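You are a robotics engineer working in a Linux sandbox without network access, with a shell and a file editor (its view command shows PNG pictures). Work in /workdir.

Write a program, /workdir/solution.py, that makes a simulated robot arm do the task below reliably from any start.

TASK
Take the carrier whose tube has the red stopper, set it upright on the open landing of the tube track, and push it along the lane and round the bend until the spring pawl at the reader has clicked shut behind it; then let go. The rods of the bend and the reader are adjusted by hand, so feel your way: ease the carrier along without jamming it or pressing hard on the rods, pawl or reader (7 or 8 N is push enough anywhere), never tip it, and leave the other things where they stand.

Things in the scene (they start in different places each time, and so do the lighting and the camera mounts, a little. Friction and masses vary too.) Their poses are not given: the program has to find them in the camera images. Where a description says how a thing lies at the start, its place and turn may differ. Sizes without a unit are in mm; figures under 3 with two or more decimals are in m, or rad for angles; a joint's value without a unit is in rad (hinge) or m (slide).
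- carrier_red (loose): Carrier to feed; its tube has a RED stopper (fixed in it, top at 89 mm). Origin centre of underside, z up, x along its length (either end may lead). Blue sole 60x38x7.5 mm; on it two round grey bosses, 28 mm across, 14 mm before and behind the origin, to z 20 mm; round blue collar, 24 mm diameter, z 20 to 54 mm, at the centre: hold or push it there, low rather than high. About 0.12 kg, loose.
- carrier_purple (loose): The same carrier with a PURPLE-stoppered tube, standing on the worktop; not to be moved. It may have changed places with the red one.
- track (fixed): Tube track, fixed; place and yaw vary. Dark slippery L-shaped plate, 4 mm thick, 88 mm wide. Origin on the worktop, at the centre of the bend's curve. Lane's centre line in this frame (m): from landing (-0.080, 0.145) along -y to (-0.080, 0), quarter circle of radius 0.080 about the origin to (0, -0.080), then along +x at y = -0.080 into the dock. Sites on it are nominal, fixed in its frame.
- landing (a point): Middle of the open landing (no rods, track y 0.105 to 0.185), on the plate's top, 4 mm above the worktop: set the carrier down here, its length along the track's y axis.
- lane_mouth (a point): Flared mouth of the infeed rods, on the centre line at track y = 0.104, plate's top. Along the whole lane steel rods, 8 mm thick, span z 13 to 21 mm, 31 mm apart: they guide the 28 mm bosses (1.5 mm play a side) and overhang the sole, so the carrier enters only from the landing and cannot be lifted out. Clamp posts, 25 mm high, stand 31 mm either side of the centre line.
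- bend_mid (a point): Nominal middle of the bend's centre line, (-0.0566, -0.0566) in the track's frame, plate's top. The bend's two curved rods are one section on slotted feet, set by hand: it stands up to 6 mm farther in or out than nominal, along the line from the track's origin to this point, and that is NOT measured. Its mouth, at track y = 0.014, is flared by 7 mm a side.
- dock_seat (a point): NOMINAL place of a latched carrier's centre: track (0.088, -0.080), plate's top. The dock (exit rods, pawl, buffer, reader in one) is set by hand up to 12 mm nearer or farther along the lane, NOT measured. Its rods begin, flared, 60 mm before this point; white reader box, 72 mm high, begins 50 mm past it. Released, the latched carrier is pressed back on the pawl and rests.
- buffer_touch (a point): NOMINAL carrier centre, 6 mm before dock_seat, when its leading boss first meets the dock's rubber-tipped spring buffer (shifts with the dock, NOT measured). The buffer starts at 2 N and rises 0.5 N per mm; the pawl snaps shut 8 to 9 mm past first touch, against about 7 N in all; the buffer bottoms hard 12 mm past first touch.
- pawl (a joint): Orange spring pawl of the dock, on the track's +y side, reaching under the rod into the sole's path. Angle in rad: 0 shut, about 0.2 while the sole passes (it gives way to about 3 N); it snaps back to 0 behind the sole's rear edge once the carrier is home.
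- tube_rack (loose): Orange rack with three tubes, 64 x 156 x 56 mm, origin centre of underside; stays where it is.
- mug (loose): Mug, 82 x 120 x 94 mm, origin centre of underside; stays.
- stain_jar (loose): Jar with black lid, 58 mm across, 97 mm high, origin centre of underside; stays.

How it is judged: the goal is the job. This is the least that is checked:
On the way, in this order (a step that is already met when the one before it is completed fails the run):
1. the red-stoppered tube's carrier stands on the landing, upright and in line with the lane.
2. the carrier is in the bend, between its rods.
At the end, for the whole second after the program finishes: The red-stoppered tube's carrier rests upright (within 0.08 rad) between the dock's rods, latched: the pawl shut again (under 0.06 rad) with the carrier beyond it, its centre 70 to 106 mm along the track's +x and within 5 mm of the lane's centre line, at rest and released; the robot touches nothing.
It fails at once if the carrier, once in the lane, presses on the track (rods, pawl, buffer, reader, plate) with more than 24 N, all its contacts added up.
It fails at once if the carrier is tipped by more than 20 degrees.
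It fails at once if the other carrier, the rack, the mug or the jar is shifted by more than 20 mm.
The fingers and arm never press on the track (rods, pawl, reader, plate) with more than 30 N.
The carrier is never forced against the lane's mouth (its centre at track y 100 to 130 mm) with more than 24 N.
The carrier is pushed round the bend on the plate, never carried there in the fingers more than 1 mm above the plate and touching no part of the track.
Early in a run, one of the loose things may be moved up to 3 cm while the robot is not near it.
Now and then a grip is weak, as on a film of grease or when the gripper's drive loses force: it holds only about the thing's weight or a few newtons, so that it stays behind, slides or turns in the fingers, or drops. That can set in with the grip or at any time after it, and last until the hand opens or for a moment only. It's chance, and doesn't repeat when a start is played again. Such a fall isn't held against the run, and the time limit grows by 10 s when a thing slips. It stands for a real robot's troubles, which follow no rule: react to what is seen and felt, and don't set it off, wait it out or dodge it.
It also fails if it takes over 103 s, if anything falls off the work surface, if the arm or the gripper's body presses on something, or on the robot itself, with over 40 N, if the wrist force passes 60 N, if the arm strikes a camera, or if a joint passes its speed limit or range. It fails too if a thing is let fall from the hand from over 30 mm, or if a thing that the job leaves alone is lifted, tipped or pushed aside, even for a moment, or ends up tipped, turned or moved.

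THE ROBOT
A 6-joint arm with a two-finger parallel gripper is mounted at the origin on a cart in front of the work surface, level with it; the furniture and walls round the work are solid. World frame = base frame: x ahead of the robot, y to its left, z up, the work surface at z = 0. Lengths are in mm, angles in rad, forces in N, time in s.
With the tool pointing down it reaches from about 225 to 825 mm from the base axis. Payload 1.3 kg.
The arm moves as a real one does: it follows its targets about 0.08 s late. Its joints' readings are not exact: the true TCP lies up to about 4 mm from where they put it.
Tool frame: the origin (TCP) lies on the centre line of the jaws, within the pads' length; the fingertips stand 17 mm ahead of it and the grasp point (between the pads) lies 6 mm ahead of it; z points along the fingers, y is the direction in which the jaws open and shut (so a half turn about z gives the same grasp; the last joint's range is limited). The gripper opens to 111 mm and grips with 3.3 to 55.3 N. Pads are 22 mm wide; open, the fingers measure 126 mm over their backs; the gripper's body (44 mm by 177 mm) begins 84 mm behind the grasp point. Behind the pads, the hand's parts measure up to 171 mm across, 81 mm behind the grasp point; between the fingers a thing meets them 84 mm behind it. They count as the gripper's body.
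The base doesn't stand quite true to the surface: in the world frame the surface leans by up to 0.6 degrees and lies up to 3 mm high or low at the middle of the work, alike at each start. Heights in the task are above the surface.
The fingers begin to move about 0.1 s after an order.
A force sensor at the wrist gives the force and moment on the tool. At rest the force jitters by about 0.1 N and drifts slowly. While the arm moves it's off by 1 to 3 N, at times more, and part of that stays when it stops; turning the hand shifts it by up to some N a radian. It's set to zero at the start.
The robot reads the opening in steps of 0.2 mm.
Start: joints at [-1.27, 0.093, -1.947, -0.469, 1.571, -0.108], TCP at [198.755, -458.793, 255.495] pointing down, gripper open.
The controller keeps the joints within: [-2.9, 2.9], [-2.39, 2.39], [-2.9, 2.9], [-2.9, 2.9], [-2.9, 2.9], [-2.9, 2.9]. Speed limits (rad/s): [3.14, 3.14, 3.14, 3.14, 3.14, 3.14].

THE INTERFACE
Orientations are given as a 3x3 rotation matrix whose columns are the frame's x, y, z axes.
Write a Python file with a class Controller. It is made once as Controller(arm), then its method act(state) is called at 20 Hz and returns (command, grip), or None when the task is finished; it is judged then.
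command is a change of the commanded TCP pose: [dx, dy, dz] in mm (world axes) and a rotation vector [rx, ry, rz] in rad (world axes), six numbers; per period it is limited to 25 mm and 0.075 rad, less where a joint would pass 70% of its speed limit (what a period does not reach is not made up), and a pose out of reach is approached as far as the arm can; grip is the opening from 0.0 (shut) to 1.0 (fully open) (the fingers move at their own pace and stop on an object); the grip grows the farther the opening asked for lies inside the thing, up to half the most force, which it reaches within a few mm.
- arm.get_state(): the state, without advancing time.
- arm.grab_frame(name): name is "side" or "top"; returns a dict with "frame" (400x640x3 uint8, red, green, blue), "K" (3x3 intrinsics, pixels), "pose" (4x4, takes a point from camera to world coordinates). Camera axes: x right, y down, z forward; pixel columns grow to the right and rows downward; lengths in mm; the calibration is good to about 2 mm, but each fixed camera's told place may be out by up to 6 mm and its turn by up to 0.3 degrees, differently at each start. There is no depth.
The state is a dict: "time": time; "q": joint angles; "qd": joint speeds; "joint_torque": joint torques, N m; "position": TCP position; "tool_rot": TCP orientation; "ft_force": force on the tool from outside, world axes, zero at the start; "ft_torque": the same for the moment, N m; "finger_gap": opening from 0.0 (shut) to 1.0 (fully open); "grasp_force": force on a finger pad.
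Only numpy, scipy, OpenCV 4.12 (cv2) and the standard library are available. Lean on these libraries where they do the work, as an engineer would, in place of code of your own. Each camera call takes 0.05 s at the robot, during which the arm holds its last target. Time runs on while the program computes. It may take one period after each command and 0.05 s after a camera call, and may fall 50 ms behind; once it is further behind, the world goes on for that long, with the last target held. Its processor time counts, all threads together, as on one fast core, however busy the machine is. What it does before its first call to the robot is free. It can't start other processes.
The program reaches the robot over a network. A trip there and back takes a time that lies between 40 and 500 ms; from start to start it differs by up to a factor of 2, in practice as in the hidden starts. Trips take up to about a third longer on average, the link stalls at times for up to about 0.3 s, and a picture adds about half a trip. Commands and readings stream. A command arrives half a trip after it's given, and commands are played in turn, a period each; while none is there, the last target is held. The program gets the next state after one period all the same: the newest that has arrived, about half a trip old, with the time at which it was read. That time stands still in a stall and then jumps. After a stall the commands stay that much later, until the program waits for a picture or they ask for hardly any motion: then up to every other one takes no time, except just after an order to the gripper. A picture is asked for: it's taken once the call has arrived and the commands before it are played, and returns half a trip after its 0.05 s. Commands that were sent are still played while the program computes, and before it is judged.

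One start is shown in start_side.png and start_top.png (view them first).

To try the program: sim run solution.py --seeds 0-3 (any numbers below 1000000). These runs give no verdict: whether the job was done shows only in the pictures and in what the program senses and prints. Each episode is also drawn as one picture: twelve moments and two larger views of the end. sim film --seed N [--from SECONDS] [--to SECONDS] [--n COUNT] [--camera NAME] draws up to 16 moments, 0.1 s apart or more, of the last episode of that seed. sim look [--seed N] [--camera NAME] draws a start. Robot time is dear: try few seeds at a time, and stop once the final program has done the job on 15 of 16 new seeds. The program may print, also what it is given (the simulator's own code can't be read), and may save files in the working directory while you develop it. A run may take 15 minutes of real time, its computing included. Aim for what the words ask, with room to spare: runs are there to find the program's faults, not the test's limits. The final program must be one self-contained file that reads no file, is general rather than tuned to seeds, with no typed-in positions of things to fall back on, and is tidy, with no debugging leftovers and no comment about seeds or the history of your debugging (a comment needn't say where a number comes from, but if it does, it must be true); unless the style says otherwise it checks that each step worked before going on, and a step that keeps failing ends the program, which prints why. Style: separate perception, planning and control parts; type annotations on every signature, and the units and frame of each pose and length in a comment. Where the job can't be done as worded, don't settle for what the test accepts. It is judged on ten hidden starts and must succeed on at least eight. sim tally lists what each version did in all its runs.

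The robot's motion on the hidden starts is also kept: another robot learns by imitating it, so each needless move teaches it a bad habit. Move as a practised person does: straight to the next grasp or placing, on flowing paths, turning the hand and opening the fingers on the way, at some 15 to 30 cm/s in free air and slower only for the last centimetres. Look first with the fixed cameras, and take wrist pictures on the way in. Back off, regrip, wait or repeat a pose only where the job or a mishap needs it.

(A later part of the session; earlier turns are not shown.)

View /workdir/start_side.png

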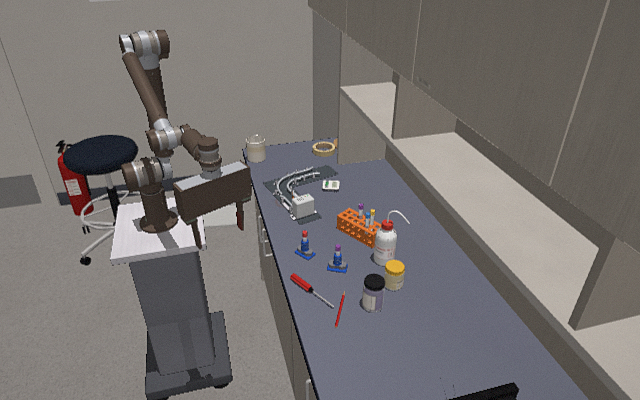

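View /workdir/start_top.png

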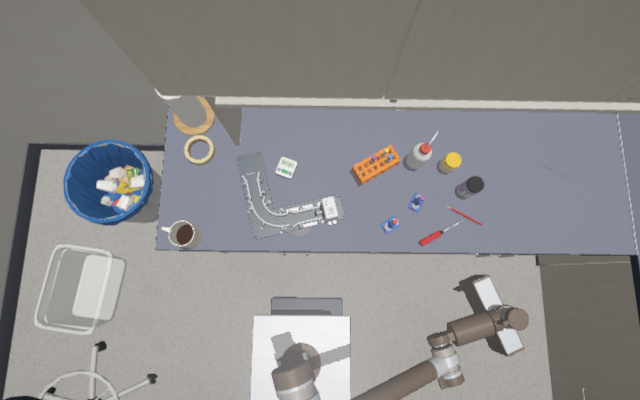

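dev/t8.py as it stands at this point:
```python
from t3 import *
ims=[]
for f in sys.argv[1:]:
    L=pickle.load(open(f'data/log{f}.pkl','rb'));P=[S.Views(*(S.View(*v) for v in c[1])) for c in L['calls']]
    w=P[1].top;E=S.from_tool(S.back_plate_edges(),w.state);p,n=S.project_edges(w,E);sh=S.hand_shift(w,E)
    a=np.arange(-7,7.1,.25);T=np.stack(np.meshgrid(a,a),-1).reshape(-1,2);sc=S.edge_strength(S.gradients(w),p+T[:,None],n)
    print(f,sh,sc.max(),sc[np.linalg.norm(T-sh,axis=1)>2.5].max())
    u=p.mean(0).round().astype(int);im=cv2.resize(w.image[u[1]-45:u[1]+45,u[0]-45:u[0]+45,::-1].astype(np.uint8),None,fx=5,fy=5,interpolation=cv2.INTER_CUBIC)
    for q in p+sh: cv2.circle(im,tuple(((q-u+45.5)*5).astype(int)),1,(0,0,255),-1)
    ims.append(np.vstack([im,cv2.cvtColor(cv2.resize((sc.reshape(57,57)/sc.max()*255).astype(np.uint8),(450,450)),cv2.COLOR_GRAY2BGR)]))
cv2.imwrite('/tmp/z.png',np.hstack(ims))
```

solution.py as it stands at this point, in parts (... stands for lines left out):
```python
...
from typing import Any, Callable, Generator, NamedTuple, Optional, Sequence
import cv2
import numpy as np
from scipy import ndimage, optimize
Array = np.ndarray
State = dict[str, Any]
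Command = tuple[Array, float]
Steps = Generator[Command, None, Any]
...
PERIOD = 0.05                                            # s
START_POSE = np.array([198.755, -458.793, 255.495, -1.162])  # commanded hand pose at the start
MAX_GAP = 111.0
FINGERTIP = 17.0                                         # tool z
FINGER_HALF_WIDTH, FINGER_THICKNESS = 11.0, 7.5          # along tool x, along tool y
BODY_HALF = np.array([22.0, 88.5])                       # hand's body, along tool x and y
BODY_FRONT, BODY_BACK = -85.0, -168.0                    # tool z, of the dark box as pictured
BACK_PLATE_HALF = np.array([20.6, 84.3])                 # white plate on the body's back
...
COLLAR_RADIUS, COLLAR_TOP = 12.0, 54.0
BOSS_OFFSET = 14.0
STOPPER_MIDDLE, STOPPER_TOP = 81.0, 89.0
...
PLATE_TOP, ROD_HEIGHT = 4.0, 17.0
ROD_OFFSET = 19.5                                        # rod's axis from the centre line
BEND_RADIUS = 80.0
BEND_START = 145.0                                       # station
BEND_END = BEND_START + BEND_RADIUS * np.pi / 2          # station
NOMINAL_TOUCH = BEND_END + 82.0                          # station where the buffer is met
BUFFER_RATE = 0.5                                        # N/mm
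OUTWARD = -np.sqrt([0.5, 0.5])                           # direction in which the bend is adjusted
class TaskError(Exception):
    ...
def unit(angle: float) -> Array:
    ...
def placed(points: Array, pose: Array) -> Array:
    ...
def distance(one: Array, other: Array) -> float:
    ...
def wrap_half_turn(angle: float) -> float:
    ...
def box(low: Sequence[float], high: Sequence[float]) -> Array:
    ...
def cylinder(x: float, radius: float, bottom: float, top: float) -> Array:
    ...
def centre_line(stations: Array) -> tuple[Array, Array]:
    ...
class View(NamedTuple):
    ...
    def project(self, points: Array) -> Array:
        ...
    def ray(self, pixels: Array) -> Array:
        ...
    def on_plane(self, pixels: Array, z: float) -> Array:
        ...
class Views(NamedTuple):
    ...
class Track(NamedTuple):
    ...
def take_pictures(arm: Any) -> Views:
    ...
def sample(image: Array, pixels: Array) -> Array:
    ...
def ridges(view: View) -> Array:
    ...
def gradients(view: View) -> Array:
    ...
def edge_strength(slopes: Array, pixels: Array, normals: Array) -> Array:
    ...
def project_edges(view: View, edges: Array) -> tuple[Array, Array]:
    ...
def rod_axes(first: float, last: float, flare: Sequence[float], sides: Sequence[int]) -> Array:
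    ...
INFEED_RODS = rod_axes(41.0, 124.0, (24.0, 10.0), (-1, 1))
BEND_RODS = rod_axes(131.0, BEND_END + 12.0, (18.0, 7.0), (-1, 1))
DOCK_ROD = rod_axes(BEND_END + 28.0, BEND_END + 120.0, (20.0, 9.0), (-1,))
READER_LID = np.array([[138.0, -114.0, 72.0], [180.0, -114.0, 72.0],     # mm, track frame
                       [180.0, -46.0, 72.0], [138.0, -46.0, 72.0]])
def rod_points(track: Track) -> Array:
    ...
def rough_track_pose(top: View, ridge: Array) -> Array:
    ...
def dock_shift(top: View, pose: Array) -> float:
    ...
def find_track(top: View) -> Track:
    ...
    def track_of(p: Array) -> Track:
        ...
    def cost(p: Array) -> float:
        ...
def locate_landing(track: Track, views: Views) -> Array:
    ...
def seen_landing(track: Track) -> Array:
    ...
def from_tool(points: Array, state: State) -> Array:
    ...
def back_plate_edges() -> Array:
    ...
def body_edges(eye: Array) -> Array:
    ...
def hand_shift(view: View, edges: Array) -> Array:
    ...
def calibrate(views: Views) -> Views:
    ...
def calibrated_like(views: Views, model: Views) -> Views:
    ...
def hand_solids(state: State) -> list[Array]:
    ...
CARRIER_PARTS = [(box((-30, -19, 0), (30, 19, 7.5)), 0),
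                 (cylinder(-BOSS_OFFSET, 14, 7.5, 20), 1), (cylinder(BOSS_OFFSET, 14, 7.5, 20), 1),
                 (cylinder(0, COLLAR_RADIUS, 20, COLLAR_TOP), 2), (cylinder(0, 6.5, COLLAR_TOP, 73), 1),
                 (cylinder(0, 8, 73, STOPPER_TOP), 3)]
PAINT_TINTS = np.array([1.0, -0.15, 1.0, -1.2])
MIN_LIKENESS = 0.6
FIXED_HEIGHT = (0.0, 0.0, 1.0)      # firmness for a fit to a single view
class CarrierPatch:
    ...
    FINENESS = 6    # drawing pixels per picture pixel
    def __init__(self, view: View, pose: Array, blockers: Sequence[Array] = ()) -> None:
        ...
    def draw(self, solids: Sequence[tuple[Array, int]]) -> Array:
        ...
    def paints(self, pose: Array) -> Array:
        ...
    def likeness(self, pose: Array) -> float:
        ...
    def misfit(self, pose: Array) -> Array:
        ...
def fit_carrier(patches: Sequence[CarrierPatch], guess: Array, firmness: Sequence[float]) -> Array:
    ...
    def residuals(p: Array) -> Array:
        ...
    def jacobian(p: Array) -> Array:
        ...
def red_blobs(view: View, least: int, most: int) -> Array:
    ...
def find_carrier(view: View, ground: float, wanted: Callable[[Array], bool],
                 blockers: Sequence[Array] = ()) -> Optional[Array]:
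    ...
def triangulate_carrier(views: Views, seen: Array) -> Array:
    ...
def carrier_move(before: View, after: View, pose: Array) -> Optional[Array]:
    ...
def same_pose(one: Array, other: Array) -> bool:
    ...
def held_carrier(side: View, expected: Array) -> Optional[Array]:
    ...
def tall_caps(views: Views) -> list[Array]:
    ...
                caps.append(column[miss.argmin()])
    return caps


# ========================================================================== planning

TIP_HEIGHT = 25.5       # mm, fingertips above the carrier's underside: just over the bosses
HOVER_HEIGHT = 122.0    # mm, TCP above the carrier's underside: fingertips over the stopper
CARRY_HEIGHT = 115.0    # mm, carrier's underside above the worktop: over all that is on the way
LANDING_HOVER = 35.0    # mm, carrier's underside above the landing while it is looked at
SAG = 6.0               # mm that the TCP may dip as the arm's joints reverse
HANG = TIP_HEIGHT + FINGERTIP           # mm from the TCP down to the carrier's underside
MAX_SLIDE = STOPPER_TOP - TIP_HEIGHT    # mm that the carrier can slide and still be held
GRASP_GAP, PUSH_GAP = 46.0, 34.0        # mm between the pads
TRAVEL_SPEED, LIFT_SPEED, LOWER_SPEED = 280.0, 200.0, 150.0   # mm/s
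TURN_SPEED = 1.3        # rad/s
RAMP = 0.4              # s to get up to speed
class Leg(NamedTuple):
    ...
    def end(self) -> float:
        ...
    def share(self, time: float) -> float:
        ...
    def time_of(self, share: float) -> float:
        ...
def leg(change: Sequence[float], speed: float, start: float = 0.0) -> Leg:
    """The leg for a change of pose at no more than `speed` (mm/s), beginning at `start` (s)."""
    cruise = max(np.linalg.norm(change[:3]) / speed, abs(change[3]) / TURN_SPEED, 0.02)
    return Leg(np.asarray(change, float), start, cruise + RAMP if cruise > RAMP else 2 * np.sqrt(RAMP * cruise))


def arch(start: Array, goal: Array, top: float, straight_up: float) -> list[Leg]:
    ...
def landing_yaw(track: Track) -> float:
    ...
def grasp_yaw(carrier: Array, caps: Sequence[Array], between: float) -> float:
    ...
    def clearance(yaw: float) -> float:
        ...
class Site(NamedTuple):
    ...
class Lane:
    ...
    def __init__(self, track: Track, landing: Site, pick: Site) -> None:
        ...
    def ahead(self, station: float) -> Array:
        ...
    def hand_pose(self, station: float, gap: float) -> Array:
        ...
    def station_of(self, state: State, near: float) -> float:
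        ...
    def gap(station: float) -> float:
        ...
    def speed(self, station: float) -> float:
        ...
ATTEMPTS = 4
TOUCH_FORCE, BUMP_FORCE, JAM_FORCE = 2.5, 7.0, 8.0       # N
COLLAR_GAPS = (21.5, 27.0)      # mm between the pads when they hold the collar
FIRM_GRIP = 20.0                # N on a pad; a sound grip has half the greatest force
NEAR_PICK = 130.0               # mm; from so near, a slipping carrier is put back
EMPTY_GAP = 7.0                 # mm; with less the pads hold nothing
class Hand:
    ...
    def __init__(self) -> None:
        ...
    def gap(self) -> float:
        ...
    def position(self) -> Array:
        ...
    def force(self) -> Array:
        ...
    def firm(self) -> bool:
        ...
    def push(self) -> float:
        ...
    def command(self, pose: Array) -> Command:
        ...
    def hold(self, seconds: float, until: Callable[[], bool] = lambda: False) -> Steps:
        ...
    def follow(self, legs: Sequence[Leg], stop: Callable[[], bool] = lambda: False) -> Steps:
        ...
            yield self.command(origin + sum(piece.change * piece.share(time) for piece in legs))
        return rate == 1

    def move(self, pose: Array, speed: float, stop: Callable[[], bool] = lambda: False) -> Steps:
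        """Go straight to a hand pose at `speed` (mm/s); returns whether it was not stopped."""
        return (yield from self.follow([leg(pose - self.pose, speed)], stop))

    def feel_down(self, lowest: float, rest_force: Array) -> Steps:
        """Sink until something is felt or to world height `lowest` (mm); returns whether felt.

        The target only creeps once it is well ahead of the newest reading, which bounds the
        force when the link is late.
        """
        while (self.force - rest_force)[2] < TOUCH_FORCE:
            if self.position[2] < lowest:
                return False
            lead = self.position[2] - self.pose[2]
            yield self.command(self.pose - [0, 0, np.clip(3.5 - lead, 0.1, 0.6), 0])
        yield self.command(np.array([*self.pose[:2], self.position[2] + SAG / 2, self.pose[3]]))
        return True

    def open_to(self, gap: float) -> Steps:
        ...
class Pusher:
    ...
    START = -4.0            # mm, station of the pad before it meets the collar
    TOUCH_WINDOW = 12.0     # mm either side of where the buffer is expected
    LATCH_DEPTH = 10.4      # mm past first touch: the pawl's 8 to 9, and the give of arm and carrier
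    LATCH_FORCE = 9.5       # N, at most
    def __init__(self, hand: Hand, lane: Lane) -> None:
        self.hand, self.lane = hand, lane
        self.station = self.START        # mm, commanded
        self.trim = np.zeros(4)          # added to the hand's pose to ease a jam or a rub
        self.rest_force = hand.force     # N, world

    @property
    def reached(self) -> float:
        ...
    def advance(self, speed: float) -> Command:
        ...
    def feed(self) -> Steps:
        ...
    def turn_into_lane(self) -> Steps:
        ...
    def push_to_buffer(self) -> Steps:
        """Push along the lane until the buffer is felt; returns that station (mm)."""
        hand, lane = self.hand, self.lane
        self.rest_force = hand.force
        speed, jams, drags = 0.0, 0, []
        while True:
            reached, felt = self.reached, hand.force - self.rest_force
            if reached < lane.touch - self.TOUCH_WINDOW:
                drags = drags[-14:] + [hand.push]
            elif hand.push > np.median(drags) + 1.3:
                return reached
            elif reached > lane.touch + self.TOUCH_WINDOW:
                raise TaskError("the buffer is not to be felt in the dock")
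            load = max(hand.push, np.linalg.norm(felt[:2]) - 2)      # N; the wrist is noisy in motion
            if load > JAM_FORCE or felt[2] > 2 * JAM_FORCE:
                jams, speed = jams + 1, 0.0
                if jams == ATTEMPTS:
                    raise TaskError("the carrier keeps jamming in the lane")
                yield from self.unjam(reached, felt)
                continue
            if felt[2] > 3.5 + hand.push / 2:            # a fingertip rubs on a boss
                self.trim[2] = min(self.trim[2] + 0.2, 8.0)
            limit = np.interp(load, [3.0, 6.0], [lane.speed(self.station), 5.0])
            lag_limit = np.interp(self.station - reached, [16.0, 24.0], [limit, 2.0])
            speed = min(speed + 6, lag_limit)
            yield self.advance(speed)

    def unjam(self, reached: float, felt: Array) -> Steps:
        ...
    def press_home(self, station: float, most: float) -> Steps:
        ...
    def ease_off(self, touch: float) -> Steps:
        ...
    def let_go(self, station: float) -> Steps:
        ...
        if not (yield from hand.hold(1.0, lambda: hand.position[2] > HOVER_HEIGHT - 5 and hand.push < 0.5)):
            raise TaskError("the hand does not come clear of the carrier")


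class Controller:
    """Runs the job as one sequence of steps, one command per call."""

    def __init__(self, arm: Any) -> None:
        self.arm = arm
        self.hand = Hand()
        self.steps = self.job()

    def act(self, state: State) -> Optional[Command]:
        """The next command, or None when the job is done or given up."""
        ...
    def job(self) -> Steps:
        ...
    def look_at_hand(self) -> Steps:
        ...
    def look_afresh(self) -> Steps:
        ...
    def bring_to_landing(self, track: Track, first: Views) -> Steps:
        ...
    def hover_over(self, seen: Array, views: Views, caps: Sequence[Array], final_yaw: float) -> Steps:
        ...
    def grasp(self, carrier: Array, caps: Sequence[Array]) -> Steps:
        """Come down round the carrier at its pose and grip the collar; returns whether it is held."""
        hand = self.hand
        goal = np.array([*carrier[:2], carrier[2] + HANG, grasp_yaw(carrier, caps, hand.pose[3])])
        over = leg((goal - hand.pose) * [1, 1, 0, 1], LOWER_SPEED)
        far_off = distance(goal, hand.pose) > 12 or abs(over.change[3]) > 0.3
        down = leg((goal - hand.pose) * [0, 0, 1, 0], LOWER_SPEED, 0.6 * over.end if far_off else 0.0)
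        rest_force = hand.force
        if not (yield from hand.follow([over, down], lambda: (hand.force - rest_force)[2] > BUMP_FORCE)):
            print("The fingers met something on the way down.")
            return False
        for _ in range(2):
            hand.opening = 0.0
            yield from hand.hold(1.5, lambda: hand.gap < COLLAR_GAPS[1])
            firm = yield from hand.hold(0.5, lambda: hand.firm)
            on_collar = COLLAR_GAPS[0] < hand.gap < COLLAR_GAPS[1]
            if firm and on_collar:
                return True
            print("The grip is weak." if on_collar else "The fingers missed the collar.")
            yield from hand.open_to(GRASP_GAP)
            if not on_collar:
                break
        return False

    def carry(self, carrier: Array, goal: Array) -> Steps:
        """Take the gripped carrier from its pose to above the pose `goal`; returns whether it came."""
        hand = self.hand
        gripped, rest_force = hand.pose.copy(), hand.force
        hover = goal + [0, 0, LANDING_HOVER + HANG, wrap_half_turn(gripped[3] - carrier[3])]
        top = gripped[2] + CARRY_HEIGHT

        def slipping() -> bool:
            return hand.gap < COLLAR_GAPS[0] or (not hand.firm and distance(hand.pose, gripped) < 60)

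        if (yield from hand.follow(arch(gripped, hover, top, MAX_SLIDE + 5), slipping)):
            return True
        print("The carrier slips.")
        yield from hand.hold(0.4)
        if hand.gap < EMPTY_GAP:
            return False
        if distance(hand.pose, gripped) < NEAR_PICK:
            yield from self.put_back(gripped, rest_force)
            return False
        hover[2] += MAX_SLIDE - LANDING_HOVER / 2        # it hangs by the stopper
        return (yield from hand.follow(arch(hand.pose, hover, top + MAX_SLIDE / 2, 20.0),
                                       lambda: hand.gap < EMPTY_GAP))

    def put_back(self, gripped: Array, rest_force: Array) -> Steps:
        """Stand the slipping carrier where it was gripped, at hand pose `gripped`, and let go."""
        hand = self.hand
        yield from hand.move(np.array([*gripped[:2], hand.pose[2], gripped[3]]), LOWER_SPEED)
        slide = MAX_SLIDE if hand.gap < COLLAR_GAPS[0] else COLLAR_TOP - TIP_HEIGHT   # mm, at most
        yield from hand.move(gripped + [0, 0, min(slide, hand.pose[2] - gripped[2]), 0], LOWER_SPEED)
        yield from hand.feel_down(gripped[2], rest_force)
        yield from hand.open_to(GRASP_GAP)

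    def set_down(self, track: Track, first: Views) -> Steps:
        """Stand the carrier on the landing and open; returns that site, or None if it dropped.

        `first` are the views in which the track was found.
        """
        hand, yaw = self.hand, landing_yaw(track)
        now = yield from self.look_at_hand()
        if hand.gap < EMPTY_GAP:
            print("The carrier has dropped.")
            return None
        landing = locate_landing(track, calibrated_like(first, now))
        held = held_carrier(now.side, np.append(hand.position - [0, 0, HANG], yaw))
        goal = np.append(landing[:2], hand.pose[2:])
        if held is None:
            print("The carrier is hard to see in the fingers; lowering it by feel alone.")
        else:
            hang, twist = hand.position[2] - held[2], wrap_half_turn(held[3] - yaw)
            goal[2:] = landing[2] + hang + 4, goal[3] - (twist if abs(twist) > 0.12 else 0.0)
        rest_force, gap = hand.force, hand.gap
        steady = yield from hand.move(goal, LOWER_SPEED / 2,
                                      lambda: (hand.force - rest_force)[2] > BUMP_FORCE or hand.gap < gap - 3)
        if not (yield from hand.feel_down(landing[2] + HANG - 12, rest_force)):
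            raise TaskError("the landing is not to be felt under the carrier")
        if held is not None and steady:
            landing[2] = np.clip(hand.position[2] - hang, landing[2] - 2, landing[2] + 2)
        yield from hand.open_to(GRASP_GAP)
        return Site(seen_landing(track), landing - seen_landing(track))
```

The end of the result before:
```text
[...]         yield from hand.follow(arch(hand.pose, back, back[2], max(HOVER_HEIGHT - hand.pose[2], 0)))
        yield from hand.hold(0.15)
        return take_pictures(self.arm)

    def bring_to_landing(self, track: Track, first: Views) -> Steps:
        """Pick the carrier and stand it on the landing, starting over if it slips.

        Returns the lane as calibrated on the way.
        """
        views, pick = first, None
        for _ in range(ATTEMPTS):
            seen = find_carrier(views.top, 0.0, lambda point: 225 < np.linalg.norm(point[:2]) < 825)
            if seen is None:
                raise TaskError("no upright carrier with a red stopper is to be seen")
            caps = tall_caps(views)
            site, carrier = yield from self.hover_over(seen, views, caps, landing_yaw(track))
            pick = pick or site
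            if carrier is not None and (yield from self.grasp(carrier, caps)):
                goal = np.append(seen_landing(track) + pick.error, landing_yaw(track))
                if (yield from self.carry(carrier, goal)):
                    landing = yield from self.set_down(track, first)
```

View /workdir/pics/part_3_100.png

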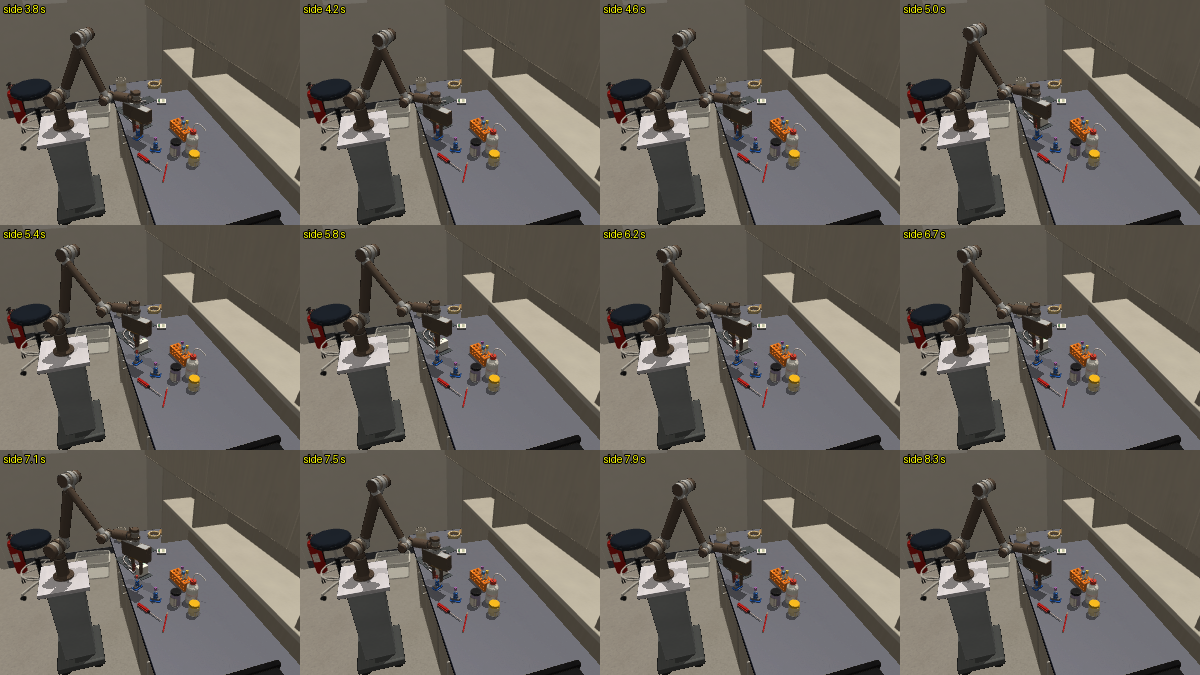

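```bash
cd /workdir; python3 - <<'E'
s=open('solution.py').read()
def rep(a,b):
    global s
    assert s.count(a)==1,(s.count(a),a)
    s=s.replace(a,b)
rep("# mm, TCP above the carrier's underside: fingertips over the stopper","# mm, world height of the TCP at which the fingertips clear the stopper")
rep('''    return Leg(np.asarray(change, float), start, cruise + RAMP if cruise > RAMP else 2 * np.sqrt(RAMP * cruise))
''','''    duration = cruise + RAMP if cruise > RAMP else 2 * np.sqrt(RAMP * cruise)
    return Leg(np.asarray(change, float), start, duration)
''')
rep('''        self.rest_force = hand.force     # N, world
''','')
rep('''        self.rest_force = hand.force
        speed, jams, drags = 0.0, 0, []
''','''        rest_force = hand.force          # N, world
        speed, jams, drags = 0.0, 0, []  # mm/s; a count; N, the latest pushes short of the buffer
''')
rep("hand.force - self.rest_force","hand.force - rest_force")
rep('''            limit = np.interp(load''','''            # Slow down under load, and when the readings fall behind the commands.
            limit = np.interp(load''')
rep('''        slide = MAX_SLIDE if''','''        if hand.gap < EMPTY_GAP:
            return
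        slide = MAX_SLIDE if''')
rep("# added to the hand's pose to ease","# mm, world; added to the hand's pose to ease")
rep('''        """Sink until something is felt or to world height `lowest` (mm); returns whether felt.
''','''        """Sink until something is felt or to world height `lowest` (mm); returns whether felt.

        `rest_force` (N, world) is the wrist's reading in free air. A touch is relieved at once.''')
rep('''    def __init__(self, arm: Any) -> None:
''','''    def __init__(self, arm: Any) -> None:
''')
open('solution.py','w').write(s)
import ast
t=ast.parse(s)
for n in ast.walk(t):
    if isinstance(n,ast.FunctionDef):
        assert n.returns is not None and all(a.annotation or a.arg=='self' for a in n.args.args),n.name
import re
for name in set(re.findall(r'\b[A-Z][A-Z_]{3,}\b',s))|{n.name for n in ast.walk(t) if isinstance(n,ast.FunctionDef)}:
    if len(re.findall(r'\b'+name+r'\b',s))<2: print('once:',name)
E
grep -n -A7 "def feel_down" solution.py; sim run solution.py --seeds 2000-2007
```

```text
once: TM_CCORR
once: INTER_AREA
once: act
once: INTER_CUBIC
once: BFGS
once: CC_STAT_AREA
705:    def feel_down(self, lowest: float, rest_force: Array) -> Steps:
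706-        """Sink until something is felt or to world height `lowest` (mm); returns whether felt.
707-
708-        `rest_force` (N, world) is the wrist's reading in free air. A touch is relieved at once.
709-        The target only creeps once it is well ahead of the newest reading, which bounds the
710-        force when the link is late.
711-        """
712-        while (self.force - rest_force)[2] < TOUCH_FORCE:
seed 2000: ran (31.43 s, 0.27 s of it while the program computed)
  peaks (forces smoothed over 0.04 s; joint_speed as a share of its limit): {'wrist_N': 8.61, 'joint_speed': 0.42}
  printed:
    The carrier has been moved.
    The carrier is latched.
seed 2001: ran (37.96 s, 0.37 s of it while the program computed)
  peaks (forces smoothed over 0.04 s; joint_speed as a share of its limit): {'wrist_N': 8.61, 'joint_speed': 0.42}
  printed:
    The carrier slips.
    The carrier is latched.
seed 2002: ran (28.9 s, 0.28 s of it while the program computed)
  peaks (forces smoothed over 0.04 s; joint_speed as a share of its limit): {'wrist_N': 9.18, 'joint_speed': 0.42}
  printed:
    The carrier is latched.
seed 2003: ran (29.68 s, 0.19 s of it while the program computed)
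  peaks (forces smoothed over 0.04 s; joint_speed as a share of its limit): {'wrist_N': 8.55, 'joint_speed': 0.42}
  printed:
    The carrier is latched.
seed 2004: ran (30.3 s, 0.31 s of it while the program computed)
  peaks (forces smoothed over 0.04 s; joint_speed as a share of its limit): {'wrist_N': 9.44, 'joint_speed': 0.42}
  printed:
    The carrier has been moved.
    The carrier is latched.
seed 2005: ran (29.57 s, 0.28 s of it while the program computed)
  peaks (forces smoothed over 0.04 s; joint_speed as a share of its limit): {'wrist_N': 8.84, 'joint_speed': 0.42}
  printed:
    The carrier has been moved.
    The carrier is latched.
seed 2006: ran (30.56 s, 0.28 s of it while the program computed)
  peaks (forces smoothed over 0.04 s; joint_speed as a share of its limit): {'wrist_N': 9.24, 'joint_speed': 0.42}
  printed:
    The carrier has been moved.
    The carrier is latched.
seed 2007: ran (31.0 s, 0.25 s of it while the program computed)
  peaks (forces smoothed over 0.04 s; joint_speed as a share of its limit): {'wrist_N': 8.87, 'joint_speed': 0.42}
  printed:
    The carrier is latched.
seed 2000 drawn, picture: /workdir/pics/film_47_2000.png
seed 2001 drawn, picture: /workdir/pics/film_47_2001.png
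seed 2002 drawn, picture: /workdir/pics/film_47_2002.png
seed 2003 drawn, picture: /workdir/pics/film_47_2003.png
seed 2004 drawn, picture: /workdir/pics/film_47_2004.png
seed 2005 drawn, picture: /workdir/pics/film_47_2005.png
seed 2006 drawn, picture: /workdir/pics/film_47_2006.png
seed 2007 drawn, picture: /workdir/pics/film_47_2007.png
8 run
```

```bash
cd /workdir; sim run solution.py --seeds 2008-2015 | grep -v drawn; sim tally; python3 - <<'E'
import cv2,glob,numpy as np
o=[]
for s in range(2000,2016):
    im=cv2.imread(sorted(glob.glob(f'pics/film_*_{s}.png'))[-1])
    a=cv2.resize(im[80:200,110:230],(240,240),interpolation=cv2.INTER_CUBIC);b=im[675+160:675+400,600+220:600+460]
    x=np.hstack([a,b]);x=(255*(x/255.)**.7).astype(np.uint8);cv2.putText(x,str(s),(3,15),0,.5,(0,255,255));o.append(x)
cv2.imwrite('/tmp/z.png',np.vstack([np.hstack(o[i:i+4]) for i in range(0,16,4)]))
E
```

View /tmp/z.png

View /workdir/pics/film_47_2001.png

```text
seed 2008: ran (31.13 s, 0.32 s of it while the program computed)
  peaks (forces smoothed over 0.04 s; joint_speed as a share of its limit): {'wrist_N': 9.07, 'joint_speed': 0.42}
  printed:
    The carrier is latched.
seed 2009: ran (29.88 s, 0.33 s of it while the program computed)
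  peaks (forces smoothed over 0.04 s; joint_speed as a share of its limit): {'wrist_N': 9.51, 'joint_speed': 0.42}
  printed:
    The carrier is latched.
seed 2010: ran (29.92 s, 0.25 s of it while the program computed)
  peaks (forces smoothed over 0.04 s; joint_speed as a share of its limit): {'wrist_N': 9.08, 'joint_speed': 0.42}
  printed:
    The carrier is latched.
seed 2011: ran (34.79 s, 0.39 s of it while the program computed)
  peaks (forces smoothed over 0.04 s; joint_speed as a share of its limit): {'wrist_N': 9.12, 'joint_speed': 0.42}
  printed:
    The carrier has been moved.
    The carrier is latched.
seed 2012: ran (30.64 s, 0.18 s of it while the program computed)
  peaks (forces smoothed over 0.04 s; joint_speed as a share of its limit): {'wrist_N': 9.07, 'joint_speed': 0.42}
  printed:
    The carrier is latched.
seed 2013: ran (29.97 s, 0.29 s of it while the program computed)
  peaks (forces smoothed over 0.04 s; joint_speed as a share of its limit): {'wrist_N': 9.06, 'joint_speed': 0.41}
  printed:
    The carrier has been moved.
    The carrier is latched.
seed 2014: ran (30.01 s, 0.17 s of it while the program computed)
  peaks (forces smoothed over 0.04 s; joint_speed as a share of its limit): {'wrist_N': 9.0, 'joint_speed': 0.42}
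  printed:
    The carrier is latched.
seed 2015: ran (30.07 s, 0.31 s of it while the program computed)
  peaks (forces smoothed over 0.04 s; joint_speed as a share of its limit): {'wrist_N': 9.07, 'joint_speed': 0.42}
  printed:
    The carrier has been moved.
    The carrier is latched.
8 run
version 1, dev/probe0.py: 14 runs, on seeds 0-13; peak wrist force 1 N, highest fall 0 mm, largest shift of a thing to be left alone 0 mm
version 2, dev/probe1.py: 1 runs, on seeds 3; peak wrist force 13 N, highest fall 0 mm, largest shift of a thing to be left alone 0 mm
version 3, dev/logged.py: 1 runs, on seeds 3; peak wrist force 9 N, highest fall 0 mm, largest shift of a thing to be left alone 0 mm
version 4, dev/logged.py: 4 runs, on seeds 0,5,7,9; peak wrist force 10 N, highest fall 0 mm, largest shift of a thing to be left alone 0 mm
version 5, dev/logged.py: 4 runs, on seeds 1,10,12-13; peak wrist force 10 N, highest fall 0 mm, largest shift of a thing to be left alone 0 mm
version 6, dev/logged.py: 4 runs, on seeds 2-5; peak wrist force 5 N, highest fall 25 mm, largest shift of a thing to be left alone 0 mm
version 7, dev/logged.py: 3 runs, on seeds 2-4; peak wrist force 9 N, highest fall 82 mm, largest shift of a thing to be left alone 2 mm
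version 8, dev/logged.py: 8 runs, on seeds 100-107; peak wrist force 10 N, highest fall 0 mm, largest shift of a thing to be left alone 0 mm
version 9, solution.py as it stands: 16 runs, on seeds 2000-2015; peak wrist force 10 N, highest fall 0 mm, largest shift of a thing to be left alone 0 mm
```

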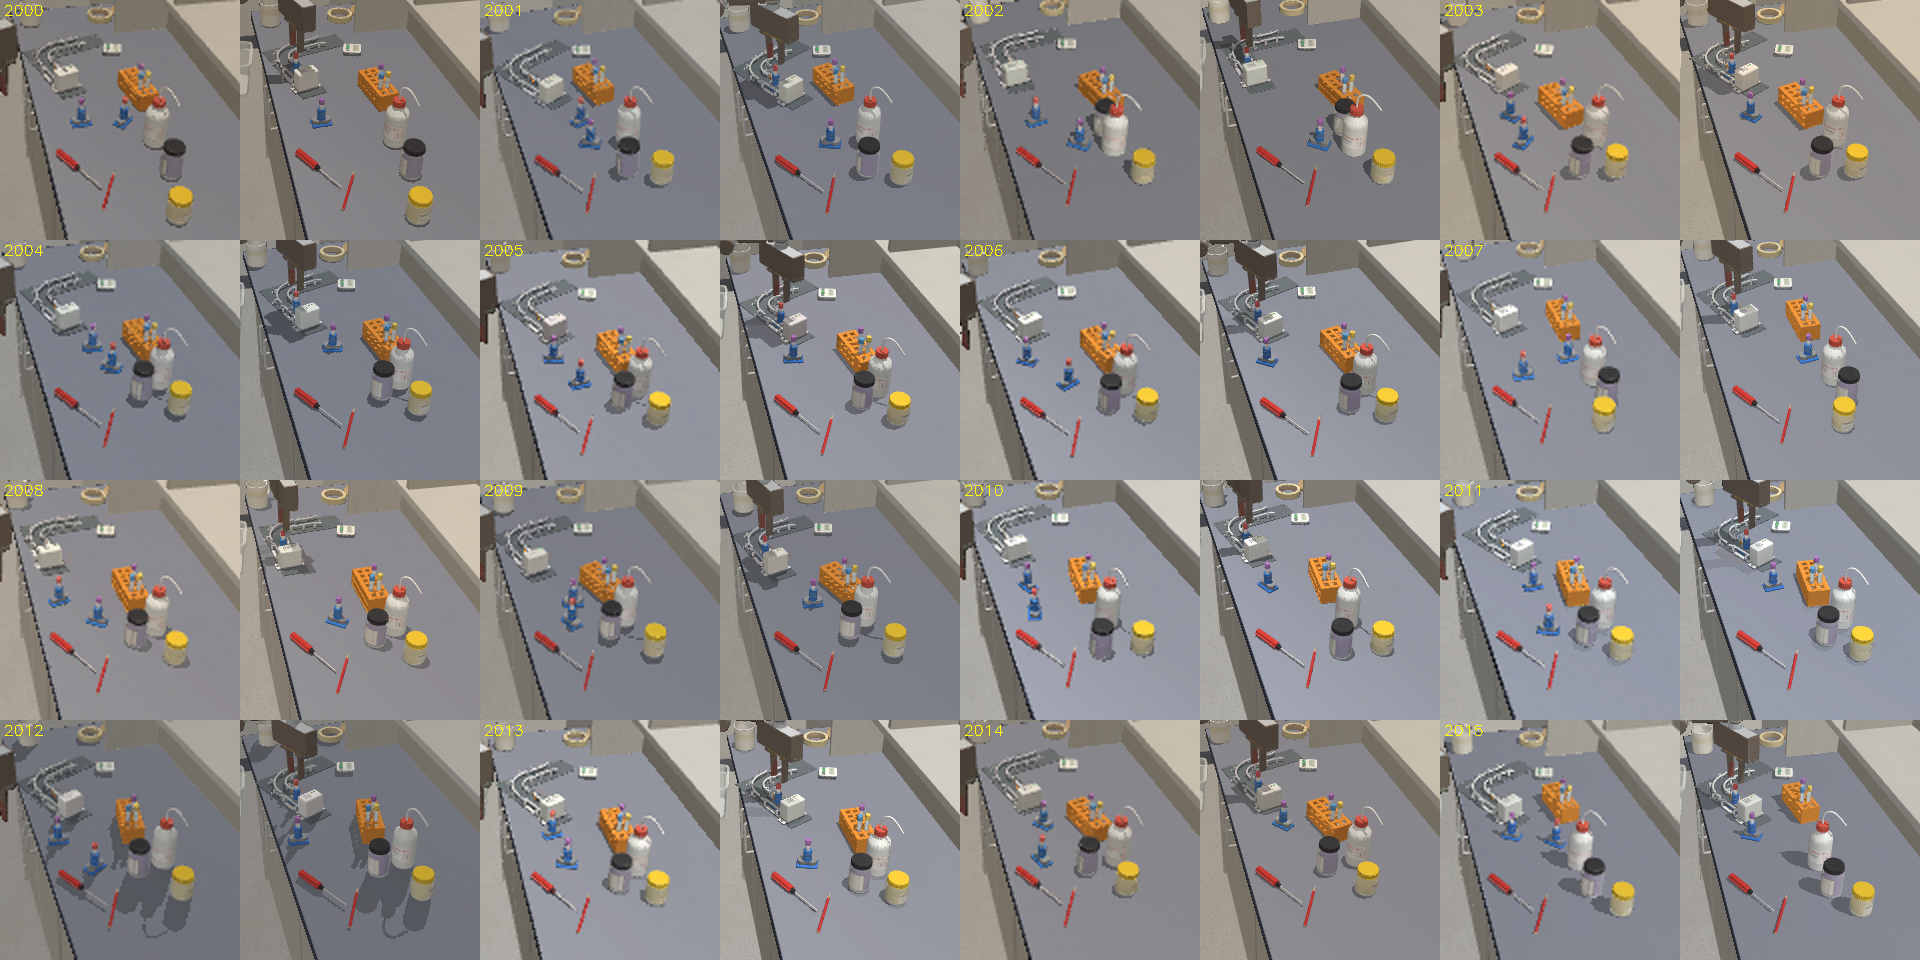

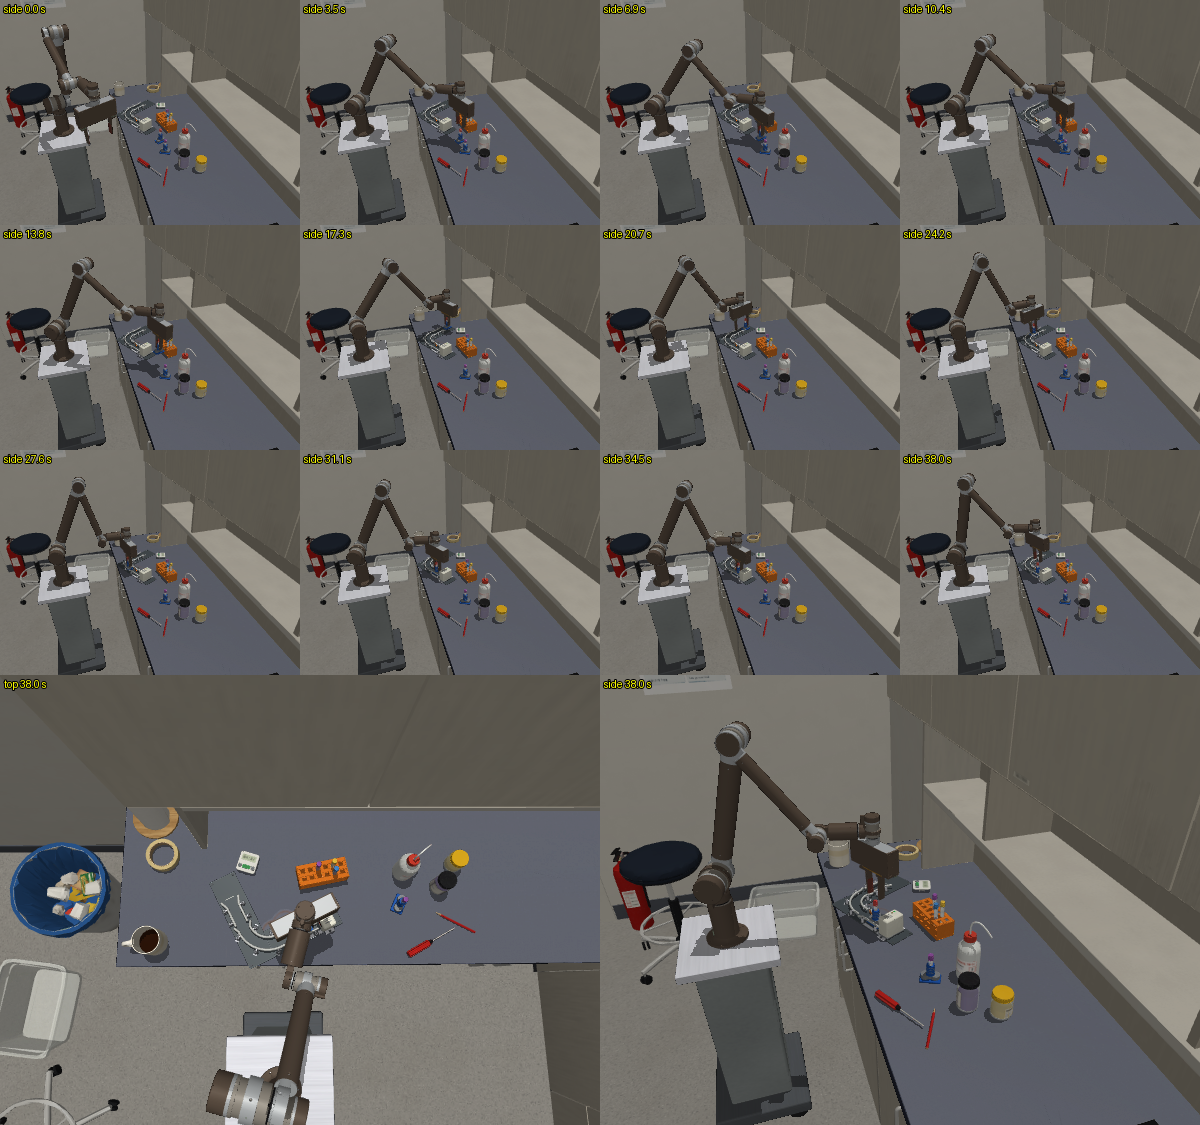

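```bash
cd /workdir; sim film --seed 2011 --from 0.5 --to 10 --n 12 --camera side; wc -l solution.py; grep -nE "open\(|pickle|seed" solution.py; rm -rf __pycache__
```

View /workdir/pics/part_4_2011.png

```text
picture: /workdir/pics/part_4_2011.png
1014 solution.py
```

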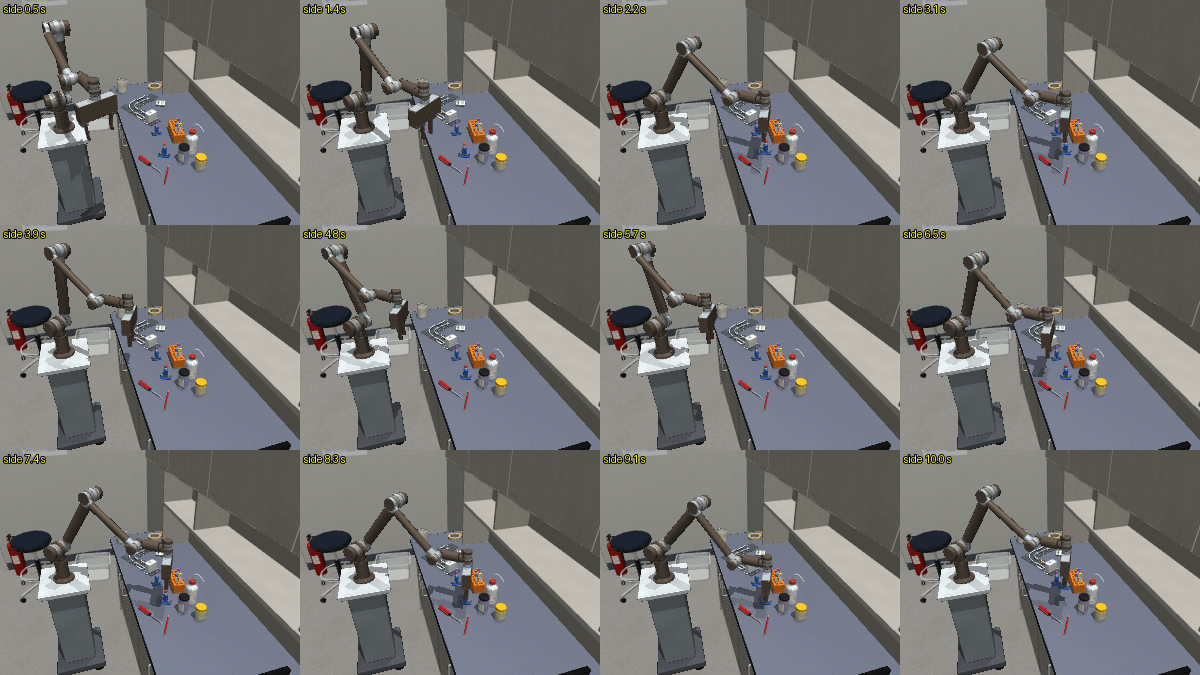

